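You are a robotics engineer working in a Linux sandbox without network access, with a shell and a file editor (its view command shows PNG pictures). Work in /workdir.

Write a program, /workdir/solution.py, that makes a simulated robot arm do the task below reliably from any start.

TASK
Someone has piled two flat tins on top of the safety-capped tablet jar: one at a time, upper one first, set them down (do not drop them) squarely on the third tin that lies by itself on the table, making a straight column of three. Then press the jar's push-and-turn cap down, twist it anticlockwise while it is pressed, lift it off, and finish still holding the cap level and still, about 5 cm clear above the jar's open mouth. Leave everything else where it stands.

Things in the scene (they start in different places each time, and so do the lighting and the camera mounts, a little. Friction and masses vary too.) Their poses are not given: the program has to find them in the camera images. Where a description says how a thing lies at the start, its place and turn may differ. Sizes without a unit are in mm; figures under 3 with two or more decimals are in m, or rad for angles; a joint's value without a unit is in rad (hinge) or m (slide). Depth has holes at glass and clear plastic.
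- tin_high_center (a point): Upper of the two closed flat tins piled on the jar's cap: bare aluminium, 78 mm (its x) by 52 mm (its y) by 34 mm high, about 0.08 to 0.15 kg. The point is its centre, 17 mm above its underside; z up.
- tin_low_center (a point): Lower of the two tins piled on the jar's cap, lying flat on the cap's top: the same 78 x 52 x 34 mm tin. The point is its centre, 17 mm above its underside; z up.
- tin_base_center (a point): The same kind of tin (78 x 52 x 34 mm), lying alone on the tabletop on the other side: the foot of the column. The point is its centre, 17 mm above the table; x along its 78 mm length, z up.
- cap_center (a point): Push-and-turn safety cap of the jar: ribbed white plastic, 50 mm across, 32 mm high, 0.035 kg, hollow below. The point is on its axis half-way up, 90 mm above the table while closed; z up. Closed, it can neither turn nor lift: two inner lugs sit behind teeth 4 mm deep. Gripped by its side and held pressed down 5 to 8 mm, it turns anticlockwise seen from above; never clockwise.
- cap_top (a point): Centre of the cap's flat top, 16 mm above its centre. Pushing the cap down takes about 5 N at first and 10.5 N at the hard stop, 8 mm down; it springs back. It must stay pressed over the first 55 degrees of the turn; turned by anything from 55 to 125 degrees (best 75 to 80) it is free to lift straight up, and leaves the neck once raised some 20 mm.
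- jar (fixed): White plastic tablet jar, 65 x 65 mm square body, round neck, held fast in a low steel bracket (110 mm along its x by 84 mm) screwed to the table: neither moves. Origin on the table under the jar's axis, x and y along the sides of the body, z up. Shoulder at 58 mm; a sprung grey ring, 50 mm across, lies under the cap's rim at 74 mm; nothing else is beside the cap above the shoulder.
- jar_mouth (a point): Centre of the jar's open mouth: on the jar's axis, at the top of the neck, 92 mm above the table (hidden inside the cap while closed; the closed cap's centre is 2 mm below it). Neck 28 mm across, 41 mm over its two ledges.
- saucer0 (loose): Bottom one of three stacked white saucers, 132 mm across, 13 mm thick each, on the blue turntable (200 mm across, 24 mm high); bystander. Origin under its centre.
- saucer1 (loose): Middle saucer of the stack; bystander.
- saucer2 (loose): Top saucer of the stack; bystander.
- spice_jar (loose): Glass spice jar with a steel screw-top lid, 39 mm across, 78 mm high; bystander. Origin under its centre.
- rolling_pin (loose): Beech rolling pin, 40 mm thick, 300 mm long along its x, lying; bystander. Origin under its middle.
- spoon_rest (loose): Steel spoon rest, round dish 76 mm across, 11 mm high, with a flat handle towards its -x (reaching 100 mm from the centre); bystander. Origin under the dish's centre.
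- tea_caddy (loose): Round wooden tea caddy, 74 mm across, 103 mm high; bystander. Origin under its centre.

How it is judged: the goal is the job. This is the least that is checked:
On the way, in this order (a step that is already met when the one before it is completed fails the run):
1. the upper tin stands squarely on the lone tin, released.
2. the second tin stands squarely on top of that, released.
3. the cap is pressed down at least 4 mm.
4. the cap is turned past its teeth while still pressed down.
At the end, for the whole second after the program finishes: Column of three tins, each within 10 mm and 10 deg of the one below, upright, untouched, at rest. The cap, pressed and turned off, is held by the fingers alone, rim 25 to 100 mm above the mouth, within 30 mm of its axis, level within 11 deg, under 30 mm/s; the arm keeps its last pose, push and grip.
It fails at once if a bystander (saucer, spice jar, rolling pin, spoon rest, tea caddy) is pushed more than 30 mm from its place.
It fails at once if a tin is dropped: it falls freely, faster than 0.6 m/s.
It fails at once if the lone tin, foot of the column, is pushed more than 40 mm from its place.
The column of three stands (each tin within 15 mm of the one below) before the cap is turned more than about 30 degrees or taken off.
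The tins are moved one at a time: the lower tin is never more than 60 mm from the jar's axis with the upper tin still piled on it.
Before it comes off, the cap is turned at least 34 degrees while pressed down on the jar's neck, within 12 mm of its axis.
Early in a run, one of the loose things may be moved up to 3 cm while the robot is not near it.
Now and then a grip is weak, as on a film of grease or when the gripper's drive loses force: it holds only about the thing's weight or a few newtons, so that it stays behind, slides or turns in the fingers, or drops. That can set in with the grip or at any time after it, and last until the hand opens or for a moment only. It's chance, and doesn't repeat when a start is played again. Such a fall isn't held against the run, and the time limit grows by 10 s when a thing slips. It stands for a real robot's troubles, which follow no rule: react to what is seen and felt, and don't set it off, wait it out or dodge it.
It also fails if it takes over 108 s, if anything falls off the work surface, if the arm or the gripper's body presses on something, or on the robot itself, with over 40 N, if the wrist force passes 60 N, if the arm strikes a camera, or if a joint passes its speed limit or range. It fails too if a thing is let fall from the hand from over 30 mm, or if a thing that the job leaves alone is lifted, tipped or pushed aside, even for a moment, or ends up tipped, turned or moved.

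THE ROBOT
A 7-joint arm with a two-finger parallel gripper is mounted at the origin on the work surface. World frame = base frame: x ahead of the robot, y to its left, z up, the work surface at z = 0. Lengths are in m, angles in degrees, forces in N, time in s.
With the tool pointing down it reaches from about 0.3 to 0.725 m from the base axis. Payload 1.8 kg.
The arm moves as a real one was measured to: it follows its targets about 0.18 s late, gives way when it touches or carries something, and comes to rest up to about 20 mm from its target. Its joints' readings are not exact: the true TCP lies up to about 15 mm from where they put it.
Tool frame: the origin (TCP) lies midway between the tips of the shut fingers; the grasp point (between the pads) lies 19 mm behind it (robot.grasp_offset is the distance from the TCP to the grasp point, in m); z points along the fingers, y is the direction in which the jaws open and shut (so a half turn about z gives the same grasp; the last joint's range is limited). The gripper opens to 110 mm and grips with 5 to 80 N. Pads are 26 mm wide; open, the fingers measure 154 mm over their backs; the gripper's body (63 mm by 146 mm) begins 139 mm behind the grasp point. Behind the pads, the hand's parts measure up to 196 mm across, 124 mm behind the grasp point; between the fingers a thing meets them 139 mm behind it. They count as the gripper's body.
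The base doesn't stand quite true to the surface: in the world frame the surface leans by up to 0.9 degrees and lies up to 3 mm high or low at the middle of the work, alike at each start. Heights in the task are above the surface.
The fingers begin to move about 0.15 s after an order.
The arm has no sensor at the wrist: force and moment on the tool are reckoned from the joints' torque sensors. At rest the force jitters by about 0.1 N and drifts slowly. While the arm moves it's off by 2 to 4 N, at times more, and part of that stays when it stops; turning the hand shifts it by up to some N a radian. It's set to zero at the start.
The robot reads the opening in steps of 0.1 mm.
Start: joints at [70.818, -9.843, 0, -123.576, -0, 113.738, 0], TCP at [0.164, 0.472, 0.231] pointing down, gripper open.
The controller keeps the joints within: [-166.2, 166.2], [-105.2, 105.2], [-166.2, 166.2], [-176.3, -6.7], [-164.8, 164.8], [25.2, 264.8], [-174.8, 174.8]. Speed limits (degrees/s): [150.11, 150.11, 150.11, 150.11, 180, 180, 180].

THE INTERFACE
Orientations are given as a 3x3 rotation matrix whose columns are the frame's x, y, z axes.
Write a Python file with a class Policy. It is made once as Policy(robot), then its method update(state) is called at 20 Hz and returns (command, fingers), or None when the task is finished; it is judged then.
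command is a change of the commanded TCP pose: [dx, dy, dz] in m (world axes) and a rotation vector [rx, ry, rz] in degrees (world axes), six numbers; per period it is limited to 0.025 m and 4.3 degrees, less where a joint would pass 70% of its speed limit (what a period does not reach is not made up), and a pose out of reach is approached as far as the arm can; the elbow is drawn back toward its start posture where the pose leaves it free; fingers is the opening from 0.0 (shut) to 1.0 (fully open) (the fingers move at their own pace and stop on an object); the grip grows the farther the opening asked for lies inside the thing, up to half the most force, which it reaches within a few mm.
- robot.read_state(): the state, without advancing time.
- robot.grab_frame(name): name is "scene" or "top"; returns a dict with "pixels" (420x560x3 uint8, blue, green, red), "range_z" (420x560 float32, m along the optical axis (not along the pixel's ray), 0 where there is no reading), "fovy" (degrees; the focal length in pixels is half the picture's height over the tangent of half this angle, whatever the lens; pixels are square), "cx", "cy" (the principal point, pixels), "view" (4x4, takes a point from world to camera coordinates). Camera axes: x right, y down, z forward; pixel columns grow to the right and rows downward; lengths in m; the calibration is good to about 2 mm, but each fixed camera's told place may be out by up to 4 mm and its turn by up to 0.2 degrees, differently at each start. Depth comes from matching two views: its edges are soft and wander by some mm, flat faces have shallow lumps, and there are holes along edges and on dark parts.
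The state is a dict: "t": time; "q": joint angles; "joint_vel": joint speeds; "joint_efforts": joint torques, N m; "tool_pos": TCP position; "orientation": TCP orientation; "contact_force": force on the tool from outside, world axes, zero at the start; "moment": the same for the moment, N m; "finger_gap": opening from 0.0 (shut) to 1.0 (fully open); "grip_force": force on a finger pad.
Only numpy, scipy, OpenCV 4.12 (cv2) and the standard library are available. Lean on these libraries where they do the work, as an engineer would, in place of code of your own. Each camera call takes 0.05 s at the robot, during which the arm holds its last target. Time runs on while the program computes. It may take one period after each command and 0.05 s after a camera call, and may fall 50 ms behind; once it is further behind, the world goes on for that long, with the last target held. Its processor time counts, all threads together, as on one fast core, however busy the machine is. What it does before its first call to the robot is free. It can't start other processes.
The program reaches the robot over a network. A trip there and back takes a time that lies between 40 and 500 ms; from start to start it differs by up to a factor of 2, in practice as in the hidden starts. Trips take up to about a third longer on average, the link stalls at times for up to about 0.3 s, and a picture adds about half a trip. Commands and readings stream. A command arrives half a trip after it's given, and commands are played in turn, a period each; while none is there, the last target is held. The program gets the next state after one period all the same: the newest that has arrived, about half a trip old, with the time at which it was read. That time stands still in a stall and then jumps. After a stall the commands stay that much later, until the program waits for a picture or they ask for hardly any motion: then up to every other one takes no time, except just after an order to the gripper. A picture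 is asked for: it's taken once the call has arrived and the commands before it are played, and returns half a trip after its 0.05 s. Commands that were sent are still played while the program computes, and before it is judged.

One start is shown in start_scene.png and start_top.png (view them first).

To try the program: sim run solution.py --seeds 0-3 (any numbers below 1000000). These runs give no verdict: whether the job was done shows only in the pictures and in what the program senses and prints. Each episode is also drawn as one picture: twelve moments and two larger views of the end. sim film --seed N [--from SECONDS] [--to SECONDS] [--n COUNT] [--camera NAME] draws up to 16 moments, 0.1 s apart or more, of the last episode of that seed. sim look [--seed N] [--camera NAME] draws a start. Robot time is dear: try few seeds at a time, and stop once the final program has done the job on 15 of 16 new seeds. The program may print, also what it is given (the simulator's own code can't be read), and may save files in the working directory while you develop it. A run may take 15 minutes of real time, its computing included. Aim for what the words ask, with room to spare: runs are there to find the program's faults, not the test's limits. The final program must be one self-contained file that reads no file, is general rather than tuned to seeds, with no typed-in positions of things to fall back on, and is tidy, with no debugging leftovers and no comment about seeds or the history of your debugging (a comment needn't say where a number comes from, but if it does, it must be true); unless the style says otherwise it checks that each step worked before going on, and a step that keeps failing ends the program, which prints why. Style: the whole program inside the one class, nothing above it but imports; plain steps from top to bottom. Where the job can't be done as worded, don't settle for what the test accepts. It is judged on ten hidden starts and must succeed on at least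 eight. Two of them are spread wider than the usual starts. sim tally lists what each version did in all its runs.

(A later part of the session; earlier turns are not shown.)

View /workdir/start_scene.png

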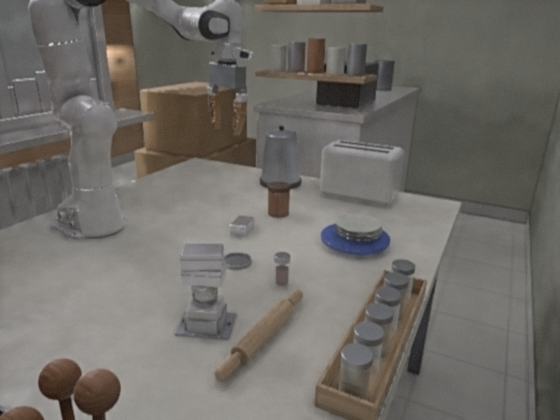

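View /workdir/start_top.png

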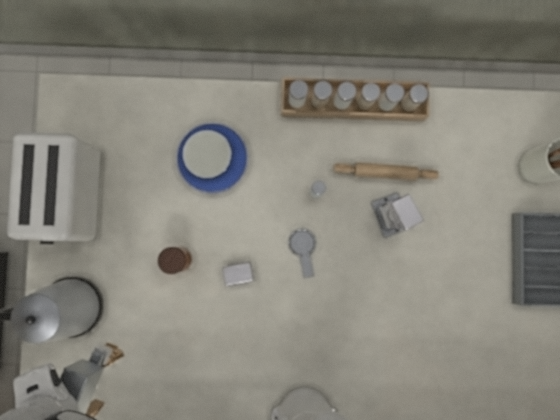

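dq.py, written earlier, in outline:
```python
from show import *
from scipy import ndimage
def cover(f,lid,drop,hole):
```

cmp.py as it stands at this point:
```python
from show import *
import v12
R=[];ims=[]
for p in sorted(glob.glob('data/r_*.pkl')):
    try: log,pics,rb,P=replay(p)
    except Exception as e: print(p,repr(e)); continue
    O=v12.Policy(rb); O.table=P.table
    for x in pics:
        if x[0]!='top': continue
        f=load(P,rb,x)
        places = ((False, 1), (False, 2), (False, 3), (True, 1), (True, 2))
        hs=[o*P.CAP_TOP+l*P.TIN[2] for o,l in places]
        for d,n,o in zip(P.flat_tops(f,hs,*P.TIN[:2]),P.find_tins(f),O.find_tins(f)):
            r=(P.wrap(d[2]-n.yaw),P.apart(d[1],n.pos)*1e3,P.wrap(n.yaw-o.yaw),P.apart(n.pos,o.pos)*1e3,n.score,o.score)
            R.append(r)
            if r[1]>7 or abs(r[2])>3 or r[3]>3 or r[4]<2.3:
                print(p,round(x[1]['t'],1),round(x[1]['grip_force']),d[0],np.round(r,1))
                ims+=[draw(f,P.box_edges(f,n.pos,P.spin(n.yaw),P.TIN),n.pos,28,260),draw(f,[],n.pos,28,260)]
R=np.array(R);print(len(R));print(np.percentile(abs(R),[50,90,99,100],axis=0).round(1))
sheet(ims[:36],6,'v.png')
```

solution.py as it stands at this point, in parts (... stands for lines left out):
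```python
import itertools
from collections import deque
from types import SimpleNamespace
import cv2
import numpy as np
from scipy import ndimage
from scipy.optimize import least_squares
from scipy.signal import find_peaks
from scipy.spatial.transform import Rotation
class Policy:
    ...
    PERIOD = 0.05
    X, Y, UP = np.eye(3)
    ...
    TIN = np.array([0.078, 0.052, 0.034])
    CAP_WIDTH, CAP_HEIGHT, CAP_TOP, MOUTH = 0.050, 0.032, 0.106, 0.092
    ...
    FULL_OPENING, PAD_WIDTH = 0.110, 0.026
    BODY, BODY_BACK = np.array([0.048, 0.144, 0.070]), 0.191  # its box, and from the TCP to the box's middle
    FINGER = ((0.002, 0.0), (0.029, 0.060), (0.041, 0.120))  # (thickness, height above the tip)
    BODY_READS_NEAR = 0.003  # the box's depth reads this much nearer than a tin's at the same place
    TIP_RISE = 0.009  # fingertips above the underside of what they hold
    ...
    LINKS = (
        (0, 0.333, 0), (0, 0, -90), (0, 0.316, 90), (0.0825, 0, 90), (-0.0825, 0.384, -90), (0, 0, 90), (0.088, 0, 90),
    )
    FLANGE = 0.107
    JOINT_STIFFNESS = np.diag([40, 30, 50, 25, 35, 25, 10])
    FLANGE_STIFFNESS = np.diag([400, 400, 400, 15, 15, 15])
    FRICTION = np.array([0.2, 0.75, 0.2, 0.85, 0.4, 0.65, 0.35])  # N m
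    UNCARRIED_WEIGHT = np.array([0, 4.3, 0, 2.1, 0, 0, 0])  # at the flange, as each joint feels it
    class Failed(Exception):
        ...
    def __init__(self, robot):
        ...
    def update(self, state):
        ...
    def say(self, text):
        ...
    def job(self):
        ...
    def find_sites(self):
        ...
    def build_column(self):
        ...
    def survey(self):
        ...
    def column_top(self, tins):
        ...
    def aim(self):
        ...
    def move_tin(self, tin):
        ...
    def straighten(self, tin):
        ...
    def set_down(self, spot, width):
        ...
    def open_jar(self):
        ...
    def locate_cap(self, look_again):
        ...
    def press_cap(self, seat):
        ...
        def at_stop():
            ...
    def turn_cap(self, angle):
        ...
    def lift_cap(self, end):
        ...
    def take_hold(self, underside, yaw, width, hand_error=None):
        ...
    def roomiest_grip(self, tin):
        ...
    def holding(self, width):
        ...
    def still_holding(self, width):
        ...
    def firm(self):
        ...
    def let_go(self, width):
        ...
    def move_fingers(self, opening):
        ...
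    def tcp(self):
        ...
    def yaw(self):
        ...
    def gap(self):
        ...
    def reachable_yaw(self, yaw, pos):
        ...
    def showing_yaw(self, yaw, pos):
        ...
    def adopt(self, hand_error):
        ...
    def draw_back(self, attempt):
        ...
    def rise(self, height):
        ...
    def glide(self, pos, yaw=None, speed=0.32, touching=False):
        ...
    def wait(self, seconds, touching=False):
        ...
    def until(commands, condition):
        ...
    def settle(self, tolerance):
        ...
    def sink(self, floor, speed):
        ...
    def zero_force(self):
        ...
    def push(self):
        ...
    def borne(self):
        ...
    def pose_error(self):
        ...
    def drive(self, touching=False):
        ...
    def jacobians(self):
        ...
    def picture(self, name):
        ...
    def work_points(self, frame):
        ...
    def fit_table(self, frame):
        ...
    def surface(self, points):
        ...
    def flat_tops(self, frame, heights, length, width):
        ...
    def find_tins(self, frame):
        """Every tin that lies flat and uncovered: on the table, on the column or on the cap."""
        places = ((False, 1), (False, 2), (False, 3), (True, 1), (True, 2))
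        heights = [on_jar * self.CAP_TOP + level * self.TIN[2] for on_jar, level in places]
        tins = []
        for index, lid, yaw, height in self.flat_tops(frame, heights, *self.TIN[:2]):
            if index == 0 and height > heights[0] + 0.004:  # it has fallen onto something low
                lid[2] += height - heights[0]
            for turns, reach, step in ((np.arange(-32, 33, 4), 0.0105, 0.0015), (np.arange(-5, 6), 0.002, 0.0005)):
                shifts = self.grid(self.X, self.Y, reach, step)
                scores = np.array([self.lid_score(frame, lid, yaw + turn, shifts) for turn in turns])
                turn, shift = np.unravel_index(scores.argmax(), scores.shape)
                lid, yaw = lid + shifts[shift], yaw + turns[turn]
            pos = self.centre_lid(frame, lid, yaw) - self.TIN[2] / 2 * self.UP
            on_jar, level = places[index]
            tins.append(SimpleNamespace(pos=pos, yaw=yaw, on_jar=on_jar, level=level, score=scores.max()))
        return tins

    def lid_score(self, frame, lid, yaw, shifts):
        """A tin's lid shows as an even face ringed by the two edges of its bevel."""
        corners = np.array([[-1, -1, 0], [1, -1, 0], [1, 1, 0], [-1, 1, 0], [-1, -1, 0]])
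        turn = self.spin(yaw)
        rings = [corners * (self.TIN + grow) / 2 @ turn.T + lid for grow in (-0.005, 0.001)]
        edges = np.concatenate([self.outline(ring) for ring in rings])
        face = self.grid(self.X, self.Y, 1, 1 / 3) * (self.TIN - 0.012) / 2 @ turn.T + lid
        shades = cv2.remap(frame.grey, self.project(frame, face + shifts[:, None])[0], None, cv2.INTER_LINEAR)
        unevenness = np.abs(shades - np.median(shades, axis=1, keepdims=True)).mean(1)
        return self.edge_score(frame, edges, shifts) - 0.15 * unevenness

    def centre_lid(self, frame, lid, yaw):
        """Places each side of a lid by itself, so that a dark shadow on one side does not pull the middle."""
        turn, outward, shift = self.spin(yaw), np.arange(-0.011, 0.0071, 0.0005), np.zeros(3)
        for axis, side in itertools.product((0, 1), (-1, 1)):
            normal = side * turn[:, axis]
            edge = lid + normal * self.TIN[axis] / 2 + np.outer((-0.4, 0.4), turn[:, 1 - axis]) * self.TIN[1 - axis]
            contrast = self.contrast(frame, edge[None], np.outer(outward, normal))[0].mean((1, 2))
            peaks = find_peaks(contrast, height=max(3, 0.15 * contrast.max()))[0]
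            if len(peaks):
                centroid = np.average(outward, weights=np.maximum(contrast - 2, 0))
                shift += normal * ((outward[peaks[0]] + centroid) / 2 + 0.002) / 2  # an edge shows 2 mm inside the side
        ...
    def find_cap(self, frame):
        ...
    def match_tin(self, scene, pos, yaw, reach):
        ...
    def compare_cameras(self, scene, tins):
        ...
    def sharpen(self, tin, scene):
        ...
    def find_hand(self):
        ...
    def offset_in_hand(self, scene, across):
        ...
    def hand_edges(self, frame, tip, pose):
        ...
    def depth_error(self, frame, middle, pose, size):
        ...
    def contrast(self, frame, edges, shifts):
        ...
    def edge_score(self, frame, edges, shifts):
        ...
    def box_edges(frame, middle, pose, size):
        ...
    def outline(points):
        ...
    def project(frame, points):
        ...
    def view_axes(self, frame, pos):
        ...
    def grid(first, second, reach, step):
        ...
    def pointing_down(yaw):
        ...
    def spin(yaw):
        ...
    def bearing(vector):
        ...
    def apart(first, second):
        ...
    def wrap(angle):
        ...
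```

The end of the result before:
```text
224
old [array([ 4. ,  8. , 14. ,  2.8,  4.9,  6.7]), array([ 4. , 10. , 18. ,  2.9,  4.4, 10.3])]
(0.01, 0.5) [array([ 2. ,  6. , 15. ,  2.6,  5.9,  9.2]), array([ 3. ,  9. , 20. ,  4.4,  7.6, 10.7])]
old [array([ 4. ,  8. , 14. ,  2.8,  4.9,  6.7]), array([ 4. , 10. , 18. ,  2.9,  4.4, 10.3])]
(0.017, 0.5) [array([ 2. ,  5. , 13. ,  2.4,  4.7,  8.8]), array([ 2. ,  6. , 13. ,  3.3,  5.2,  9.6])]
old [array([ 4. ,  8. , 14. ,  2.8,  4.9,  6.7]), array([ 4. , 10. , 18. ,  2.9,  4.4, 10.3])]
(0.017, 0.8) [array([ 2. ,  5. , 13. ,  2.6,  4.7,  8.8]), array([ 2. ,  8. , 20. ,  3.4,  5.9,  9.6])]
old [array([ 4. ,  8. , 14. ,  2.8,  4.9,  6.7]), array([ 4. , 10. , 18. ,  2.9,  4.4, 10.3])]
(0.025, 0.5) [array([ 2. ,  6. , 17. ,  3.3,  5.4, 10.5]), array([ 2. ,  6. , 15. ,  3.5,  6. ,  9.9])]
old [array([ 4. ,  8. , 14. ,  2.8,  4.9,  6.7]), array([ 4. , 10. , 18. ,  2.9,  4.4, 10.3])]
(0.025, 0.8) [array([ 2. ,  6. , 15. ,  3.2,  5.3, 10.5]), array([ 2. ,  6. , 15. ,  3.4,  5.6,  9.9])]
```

```bash
cd /workdir && cat > dr.py <<'E'
from dq import *
def fit(s,f,w,ws):
    _,lid,yaw,_=s['d']; c=cover(f,lid,.017,.5)
    sf=load(P,rb,s['scene']) if ws and s['scene'] else None
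    for turns, reach, step in ((np.arange(-24, 25, 4), 0.009, 0.0015), (np.arange(-5, 6), 0.002, 0.0005)):
        sh=P.grid(P.X,P.Y,reach,step)
        sc=np.array([P.lid_score(f,lid,yaw+t,sh)+w*dscore(f,c,lid,yaw+t,sh)+(ws*P.edge_score(sf,P.box_edges(sf,lid-.017*P.UP+s['shift'],P.spin(yaw+t),P.TIN),sh) if sf else 0) for t in turns])
        a,b=np.unravel_index(sc.argmax(),sc.shape); lid,yaw=lid+sh[b],yaw+turns[a]
    return P.centre_lid(f,lid,yaw)-.017*P.UP,yaw
if __name__=='__main__':
  ims=[]
  for s in S:
    P.table=s['table']; f=load(P,rb,s['pic']); n=s['n']
    r=[fit(s,f,*w) for w in((1,0),(2,0),(4,0),(2,1))]
    d=np.array([(P.wrap(y-n.yaw),P.apart(p,n.pos)*1e3) for p,y in r])
    if abs(d[:,0]).max()>3.5 or d[:,1].max()>2:
        print(s['p'],round(s['t'],1),n.on_jar,n.level,d.ravel())
        ims+=[draw(f,[],n.pos,24,260)]+[draw(f,P.box_edges(f,p,P.spin(y),P.TIN),n.pos,24,260) for p,y in [(n.pos,n.yaw)]+r]
  sheet(ims[:54],6,'v.png')
E
python3 dr.py
```

View /workdir/v.png

```text
data/r_24581_6237.pkl 54.2 False 3 [0.  0.6 0.  1.4 2.  3.7 0.  1.4]
data/r_25318_9725.pkl 36.1 False 2 [-2.   0.5 -3.   0.7 -4.   1.5 -3.   0.7]
data/r_25318_9725.pkl 36.1 True 1 [2.  0.2 4.  0.5 1.  0.7 4.  0.5]
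data/r_25318_9725.pkl 76.8 False 2 [-2.   2.3 -2.   2.3 -3.   2.4 -2.   2.3]
data/r_25318_9725.pkl 76.8 True 1 [ 1.   0.1 -2.   0.4 -6.   1.5 -2.   0.4]
data/r_25318_9726.pkl 3.5 True 2 [3.  0.3 5.  0.5 6.  0.4 5.  0.5]
data/r_26035_13702.pkl 21.2 True 1 [ 2.   0.3  0.   0.1 -3.   0.3 -4.   0.9]
data/r_26035_13702.pkl 35.2 False 2 [-3.   2.7 -3.   2.7 -4.   2.7  0.   0.9]
data/r_26035_13702.pkl 35.2 True 1 [ 0.   0.2 -3.   0.5 -7.   1.  -4.   1.1]
data/r_26518_27851.pkl 55.0 False 3 [-3.   0.2 -4.   0.3 -4.   0.3  0.   0.1]
data/r_26518_27851.pkl 89.0 False 3 [5.  0.3 4.  0.2 4.  0.2 4.  0.2]
data/r_26518_27851.pkl 102.9 False 3 [-5.   0.3 -5.   0.3 -5.   0.3 -5.   0.3]
data/r_26882_31702.pkl 3.1 False 1 [1.  0.2 4.  0.2 3.  0.4 1.  0.2]
data/r_26882_31702.pkl 3.1 True 2 [ 5.   1.9  5.   1.9  2.   2.  -1.   3.4]
data/r_26882_31702.pkl 34.9 False 2 [1.  0.  1.  0.2 5.  1.7 5.  1.7]
data/r_26882_31703.pkl 0.2 False 1 [-1.   0.4  0.   0.8  4.   5.7  1.   0.6]
data/r_26882_31703.pkl 3.3 False 1 [ 6.   2.1  6.   2.1  5.   2.  -1.   0.6]
data/r_27013_2333.pkl 47.3 False 2 [0.  0.  0.  0.  0.  2.3 3.  1.2]
data/r_27013_2333.pkl 66.5 False 3 [0.  0.  0.  0.  0.  0.  5.  0.5]
data/r_27013_2334.pkl 0.2 False 1 [-2.   2.1 -1.   2.2 -1.   2.4 -2.   2.2]
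data/r_27013_2334.pkl 3.4 False 1 [ 0.   2.9  0.   1.9  0.   1.9 -1.   0.8]
data/r_27013_2334.pkl 16.4 False 1 [-2.   1.9 -2.   1.9 -2.   2.1 -1.   1.8]
data/r_27013_2334.pkl 16.4 True 1 [-1.   0.1 -1.   0.1 -2.   0.3 -4.   0.8]
data/r_27787_30573.pkl 19.3 True 1 [ 0.   0.   0.   0.  -5.   0.9  1.   0.1]
data/r_28396_21149.pkl 0.3 True 2 [ 0.   0.  -1.   0.  -1.   0.   3.   3.2]
data/r_28396_21149.pkl 3.6 True 2 [-1.   1.2 -1.   1.5  0.   1.4  3.   2.6]
data/r_28396_21149.pkl 23.1 True 1 [ -8.   11.6  -8.   11.6  -7.   10.9 -10.   13.3]
```

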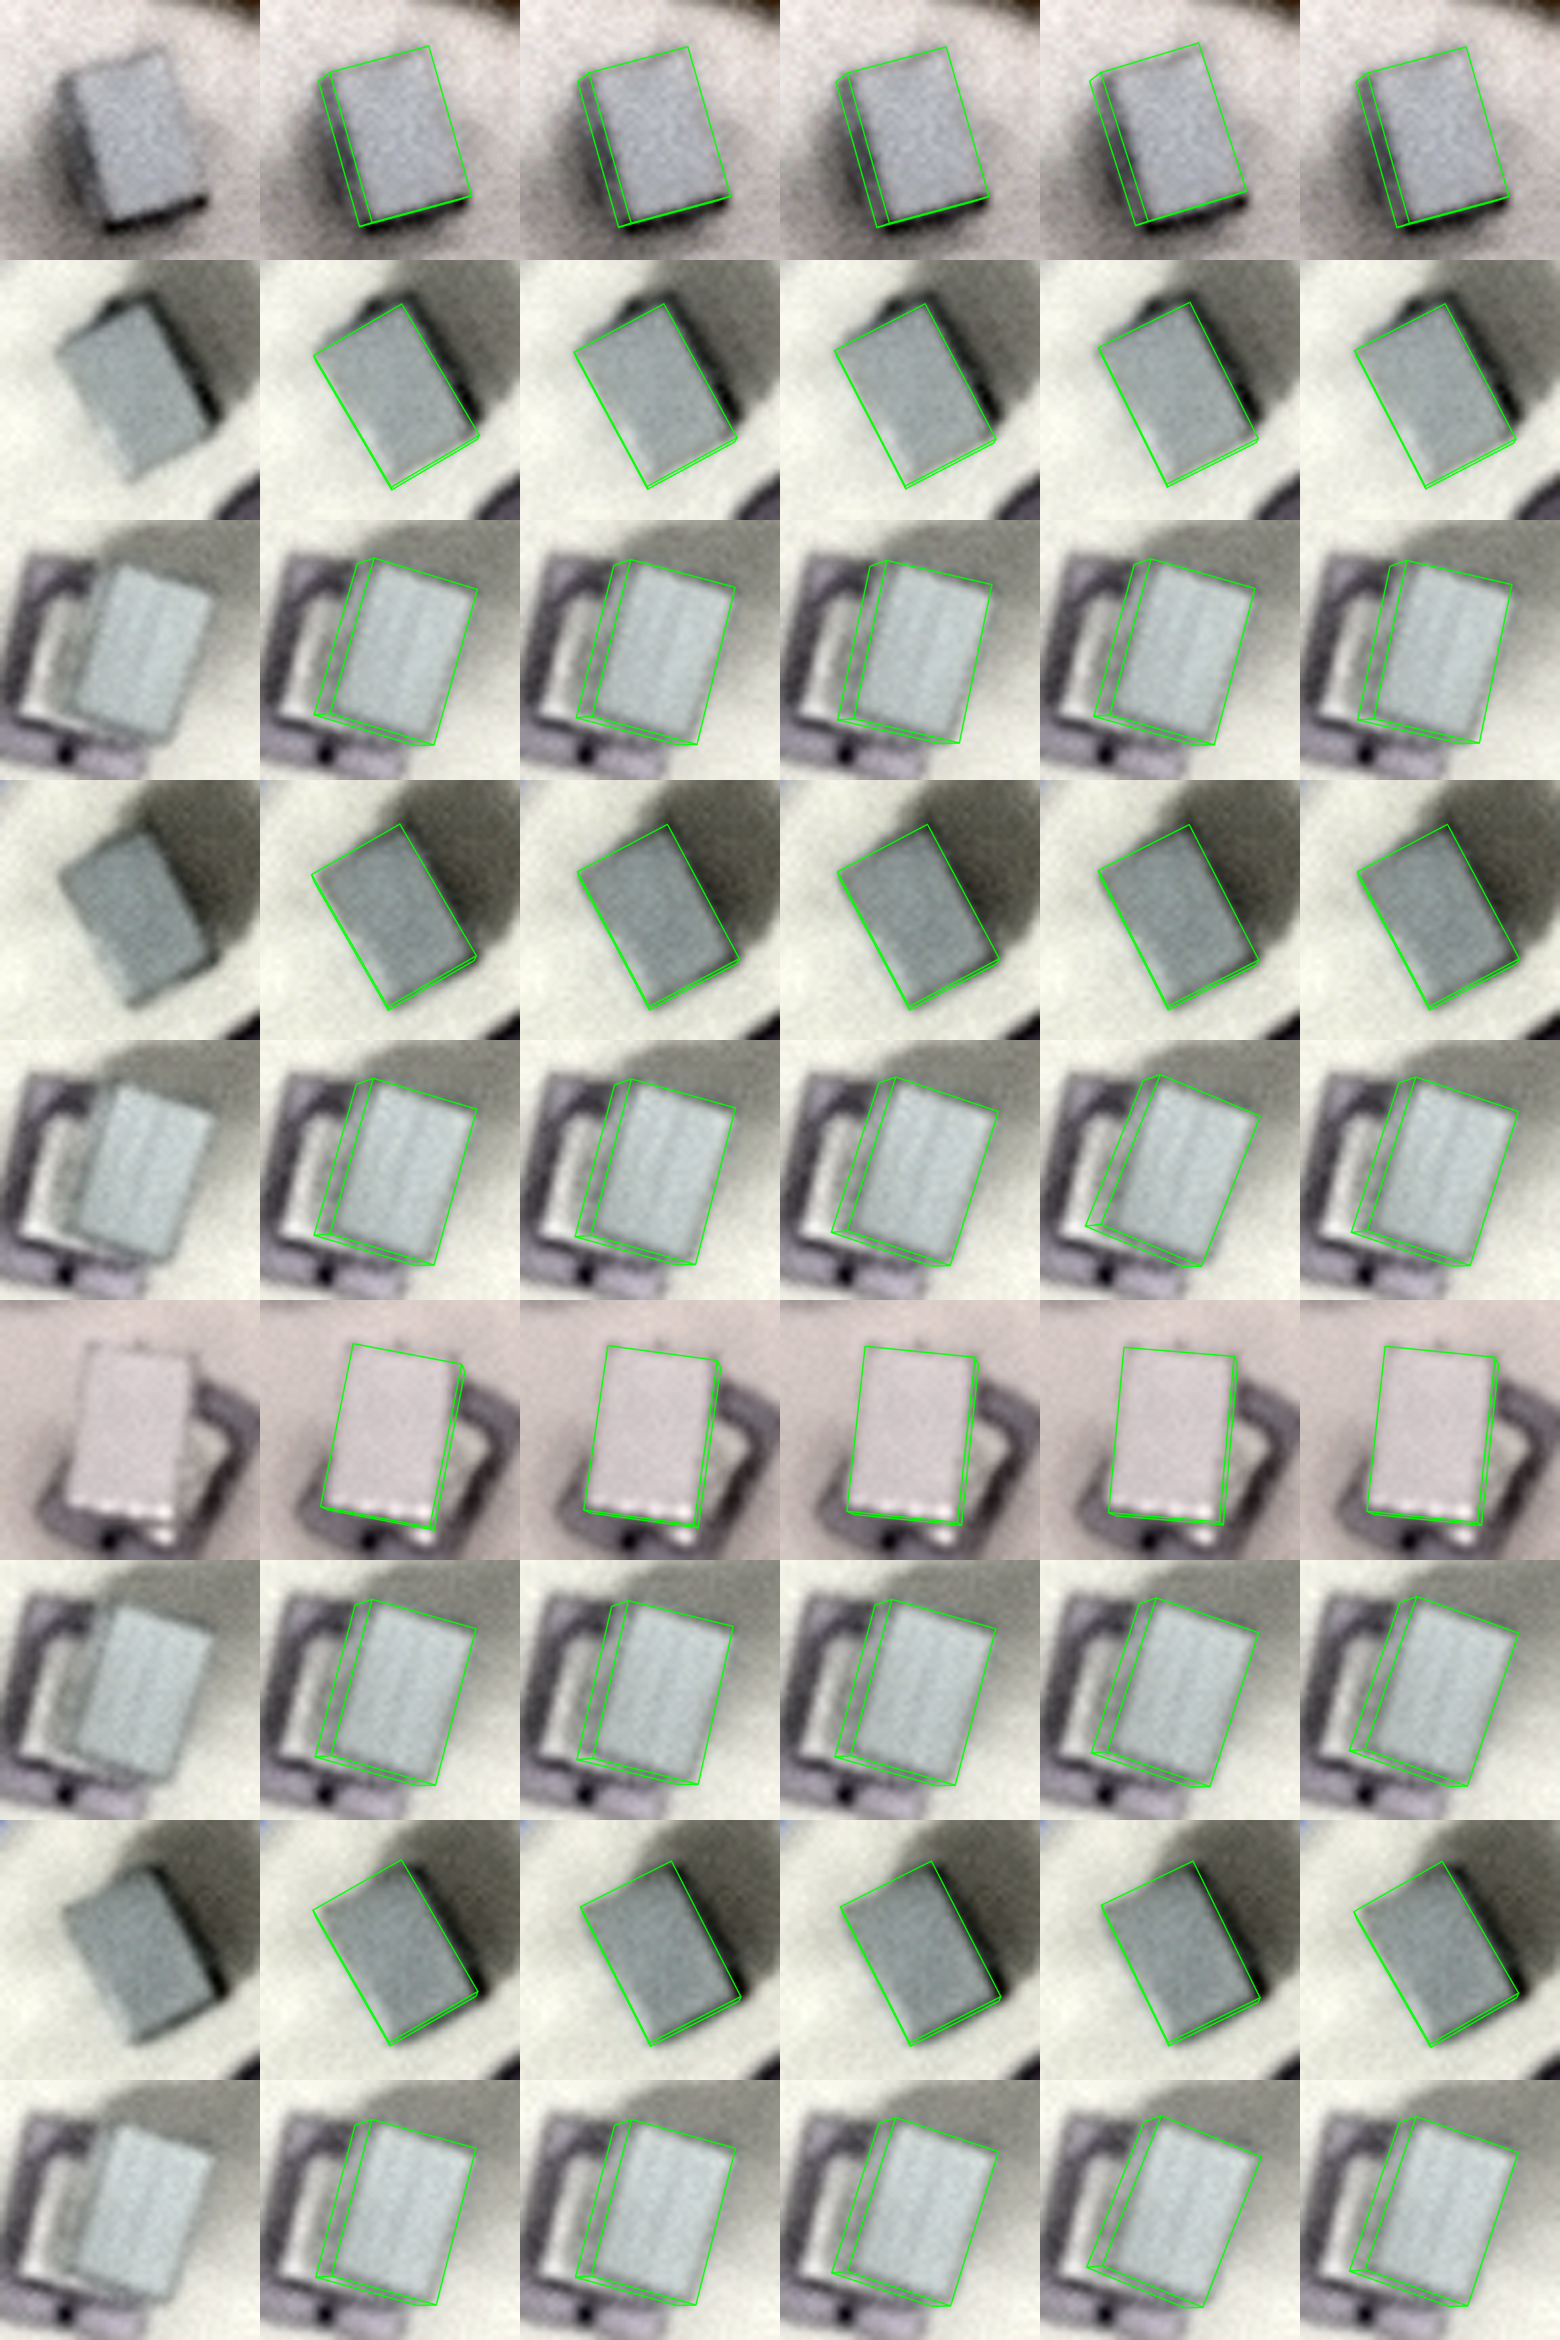

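```bash
cd /workdir && cat > ds.py <<'E'
from dq import *
def fit(s,f,w,wf):
    _,lid,yaw,_=s['d']; c=cover(f,lid,.017,.5)
    for turns, reach, step,ww in ((np.arange(-24, 25, 4), 0.009, 0.0015,w), (np.arange(-5, 6), 0.002, 0.0005,wf)):
        sh=P.grid(P.X,P.Y,reach,step)
        sc=np.array([P.lid_score(f,lid,yaw+t,sh)+ww*dscore(f,c,lid,yaw+t,sh) for t in turns])
        a,b=np.unravel_index(sc.argmax(),sc.shape); lid,yaw=lid+sh[b],yaw+turns[a]
    return P.centre_lid(f,lid,yaw)-.017*P.UP,yaw
W=((0,0),(1,1),(1.5,1.5),(2,2),(2,0),(3,0),(3,1))
ims=[]
for s in S:
    P.table=s['table']; f=load(P,rb,s['pic']); s['r']=[fit(s,f,*w) for w in W]
    if ('28396' in s['p'] or '27787' in s['p']) and s['n'].on_jar:
        ims+=[draw(f,[],s['n'].pos,24,260)]+[draw(f,P.box_edges(f,s['r'][k][0],P.spin(s['r'][k][1]),P.TIN),s['n'].pos,24,260) for k in(0,1,2,3,4)]
sheet(ims,6,'v.png')
for k,w in enumerate(W):
    D=[]
    for a in S:
        for b in S:
            if a['p']==b['p'] and a['t']<1<b['t']<5 and (a['n'].on_jar,a['n'].level)==(b['n'].on_jar,b['n'].level) and P.apart(a['n'].pos,b['n'].pos)<.02:
                D.append((P.wrap(a['r'][k][1]-b['r'][k][1]),P.apart(a['r'][k][0],b['r'][k][0])*1e3))
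    D=np.array(D); print(w,len(D),np.sqrt((D**2).mean(0)).round(2).tolist(),abs(D).max(0))
E
python3 ds.py
```

View /workdir/v.png

```text
(0, 0) 42 [1.31, 1.31] [3.3 3.7]
(1, 1) 42 [2.0, 1.36] [9.3 4.5]
(1.5, 1.5) 42 [1.95, 1.35] [8.3 4.2]
(2, 2) 42 [2.01, 1.24] [8.3 3.9]
(2, 0) 42 [2.03, 1.45] [9.3 4.8]
(3, 0) 42 [2.1, 1.34] [9.3 4.1]
(3, 1) 42 [2.12, 1.34] [8.3 4. ]
```

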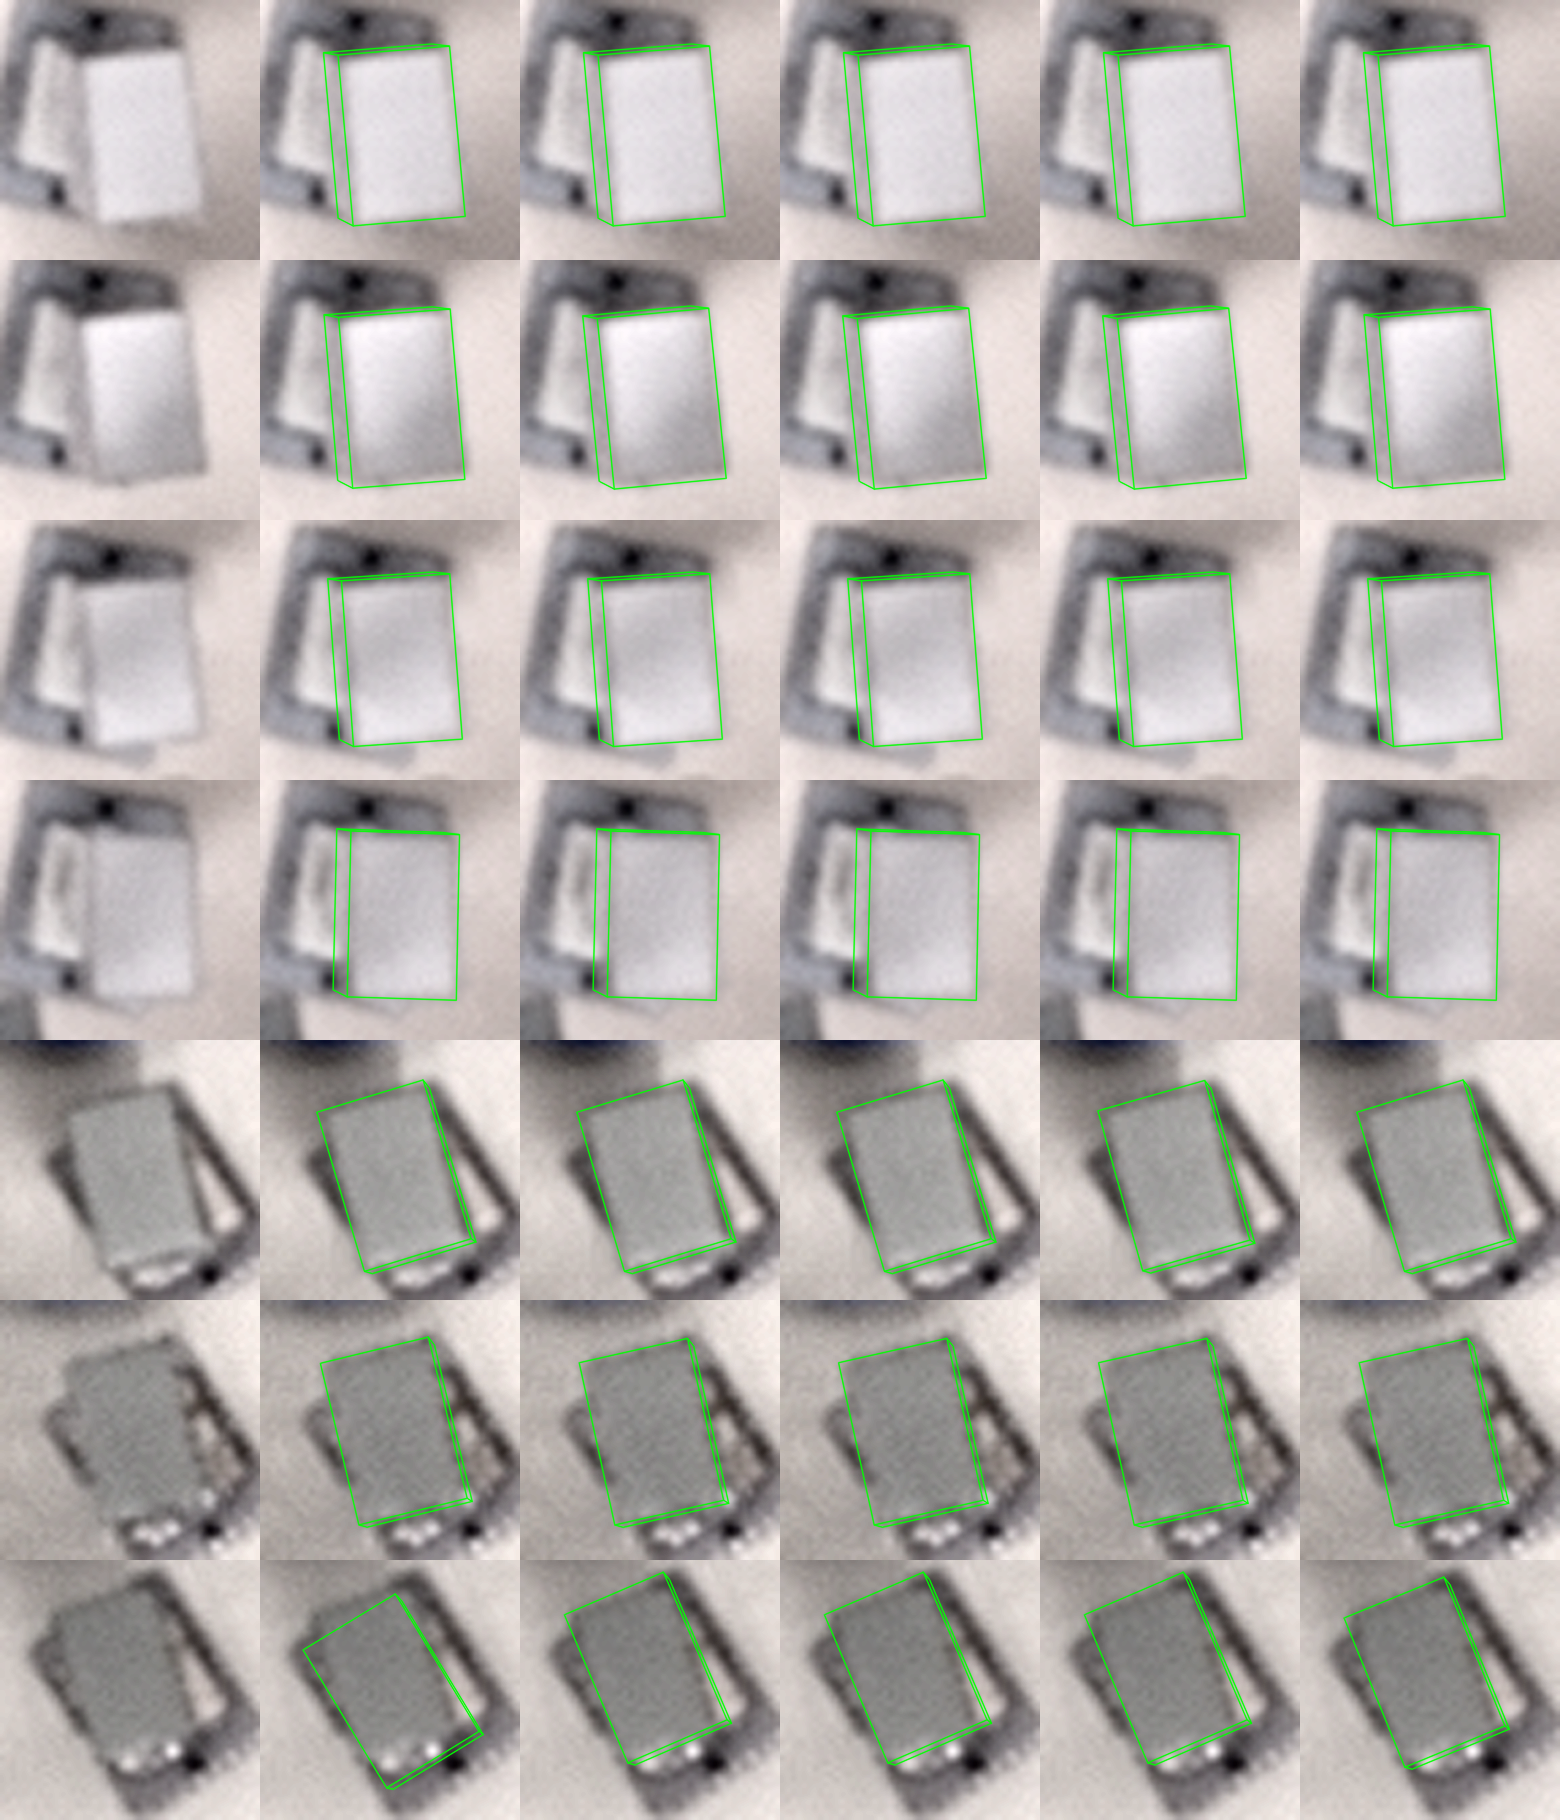

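```bash
cd /workdir && cp solution.py v14.py && python3 - <<'E'
s=open('solution.py').read()
a=s.index("        for index, lid, yaw, height in self.flat_tops(frame, heights, *self.TIN[:2]):")
b=s.index("        face = self.grid(self.X, self.Y, 1, 1 / 3)")
s=s[:a]+'''        for index, lid, yaw, height in self.flat_tops(frame, heights, *self.TIN[:2]):
            on_jar, level = places[index]
            if index == 0 and height > heights[0] + 0.004:  # it has fallen onto something low
                lid[2] += height - heights[0]
            for turns, reach, step in ((np.arange(-32, 33, 4), 0.0105, 0.0015), (np.arange(-5, 6), 0.002, 0.0005)):
                shifts = self.grid(self.X, self.Y, reach, step)
                scores = np.array([self.lid_score(frame, lid, yaw + turn, shifts) for turn in turns])
                if on_jar:  # by colour alone, the jar's and the bracket's edges can pass for the lid's
                    scores += [self.step_score(frame, lid, yaw + turn, shifts) for turn in turns]
                turn, shift = np.unravel_index(scores.argmax(), scores.shape)
                lid, yaw = lid + shifts[shift], yaw + turns[turn]
            pos = self.centre_lid(frame, lid, yaw) - self.TIN[2] / 2 * self.UP
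            tins.append(SimpleNamespace(pos=pos, yaw=yaw, on_jar=on_jar, level=level, score=scores.max()))
        return tins

    def lid_edges(self, lid, yaw, grow):
        corners = np.array([[-1, -1, 0], [1, -1, 0], [1, 1, 0], [-1, 1, 0], [-1, -1, 0]])
        return self.outline(corners * (self.TIN + grow) / 2 @ self.spin(yaw).T + lid)

    def step_score(self, frame, lid, yaw, shifts):
        """For each shift, how plainly the depth steps down across a lid's outline. Holes count neither way."""
        score = 0
        for grow in (-0.014, -0.006, 0.006, 0.014):
            edges = self.lid_edges(lid, yaw, grow)
            spots = np.linspace(edges[:, 0], edges[:, 1], 10, endpoint=False).reshape(-1, 3)
            pixels, expected = self.project(frame, spots + shifts[:, None])
            below = cv2.remap(frame.range_z, pixels, None, cv2.INTER_NEAREST) - expected
            low = np.clip((below - self.TIN[2] / 2) / 0.012, -0.5, 0.5) * (below > -0.02)
            score += np.sign(grow) * low.mean(1)
        return score

    def lid_score(self, frame, lid, yaw, shifts):
        """A tin's lid shows as an even face ringed by the two edges of its bevel."""
        edges = np.concatenate([self.lid_edges(lid, yaw, grow) for grow in (-0.005, 0.001)])
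'''+s[b:]
s=s.replace("(self.TIN - 0.012) / 2 @ turn.T + lid","(self.TIN - 0.012) / 2 @ self.spin(yaw).T + lid")
open('solution.py','w').write(s)
E
awk 'length>120' solution.py; sed -i 's/v12/v14/g; s/if r\[1\]>7 or abs(r\[2\])>3 or r\[3\]>3 or r\[4\]<2.3:/if abs(r[2])>2.5 or r[3]>2:/' cmp.py; python3 cmp.py
```

View /workdir/v.png

```text
data/r_24581_6237.pkl 0.3 0 4 [-9.  3.  0.  2.  4.  3.]
data/r_25318_9725.pkl 36.1 0 3 [-12.    3.4   5.    0.3   3.6   2.5]
data/r_25318_9726.pkl 0.3 0 4 [-3.   4.3  3.   0.1  4.2  3.3]
data/r_25318_9726.pkl 3.5 0 4 [-1.   4.1  3.   0.2  4.2  3.3]
data/r_26035_13702.pkl 35.2 0 3 [-3.   1.4 -4.   0.3  3.9  2.7]
data/r_26035_13706.pkl 0.2 0 4 [ 6.   2.4 -3.   0.2  3.9  2.9]
data/r_26248_19594.pkl 3.6 0 4 [10.   2.  -3.   0.3  4.   2.8]
data/r_26695_29476.pkl 3.4 0 4 [-10.    2.1   3.    0.3   3.9   2.9]
data/r_26695_29476.pkl 35.5 40 3 [-16.    4.1   3.    0.2   3.7   2.9]
data/r_26882_31702.pkl 3.1 0 4 [ 8.   1.9 -2.   2.7  3.7  2.5]
data/r_26882_31702.pkl 34.9 0 3 [2.  2.3 3.  0.1 4.  2.9]
data/r_26882_31703.pkl 0.2 0 4 [4.  1.9 3.  1.5 3.6 2.6]
data/r_27013_2333.pkl 28.9 0 3 [ 7.   3.2 -3.   0.3  4.   2.8]
data/r_27013_2334.pkl 36.6 0 3 [2.  4.1 4.  0.5 4.3 3. ]
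data/r_28396_21149.pkl 23.1 0 3 [ -3.    4.  -10.    9.4   3.2   2.2]
271
[[ 4.   2.8  0.   0.   3.4  3.1]
 [ 9.   4.9  1.   0.3  4.7  3.8]
 [16.3  6.6  4.   1.6  6.3  5.1]
 [37.  14.6 10.   9.4  6.6  5.4]]
```

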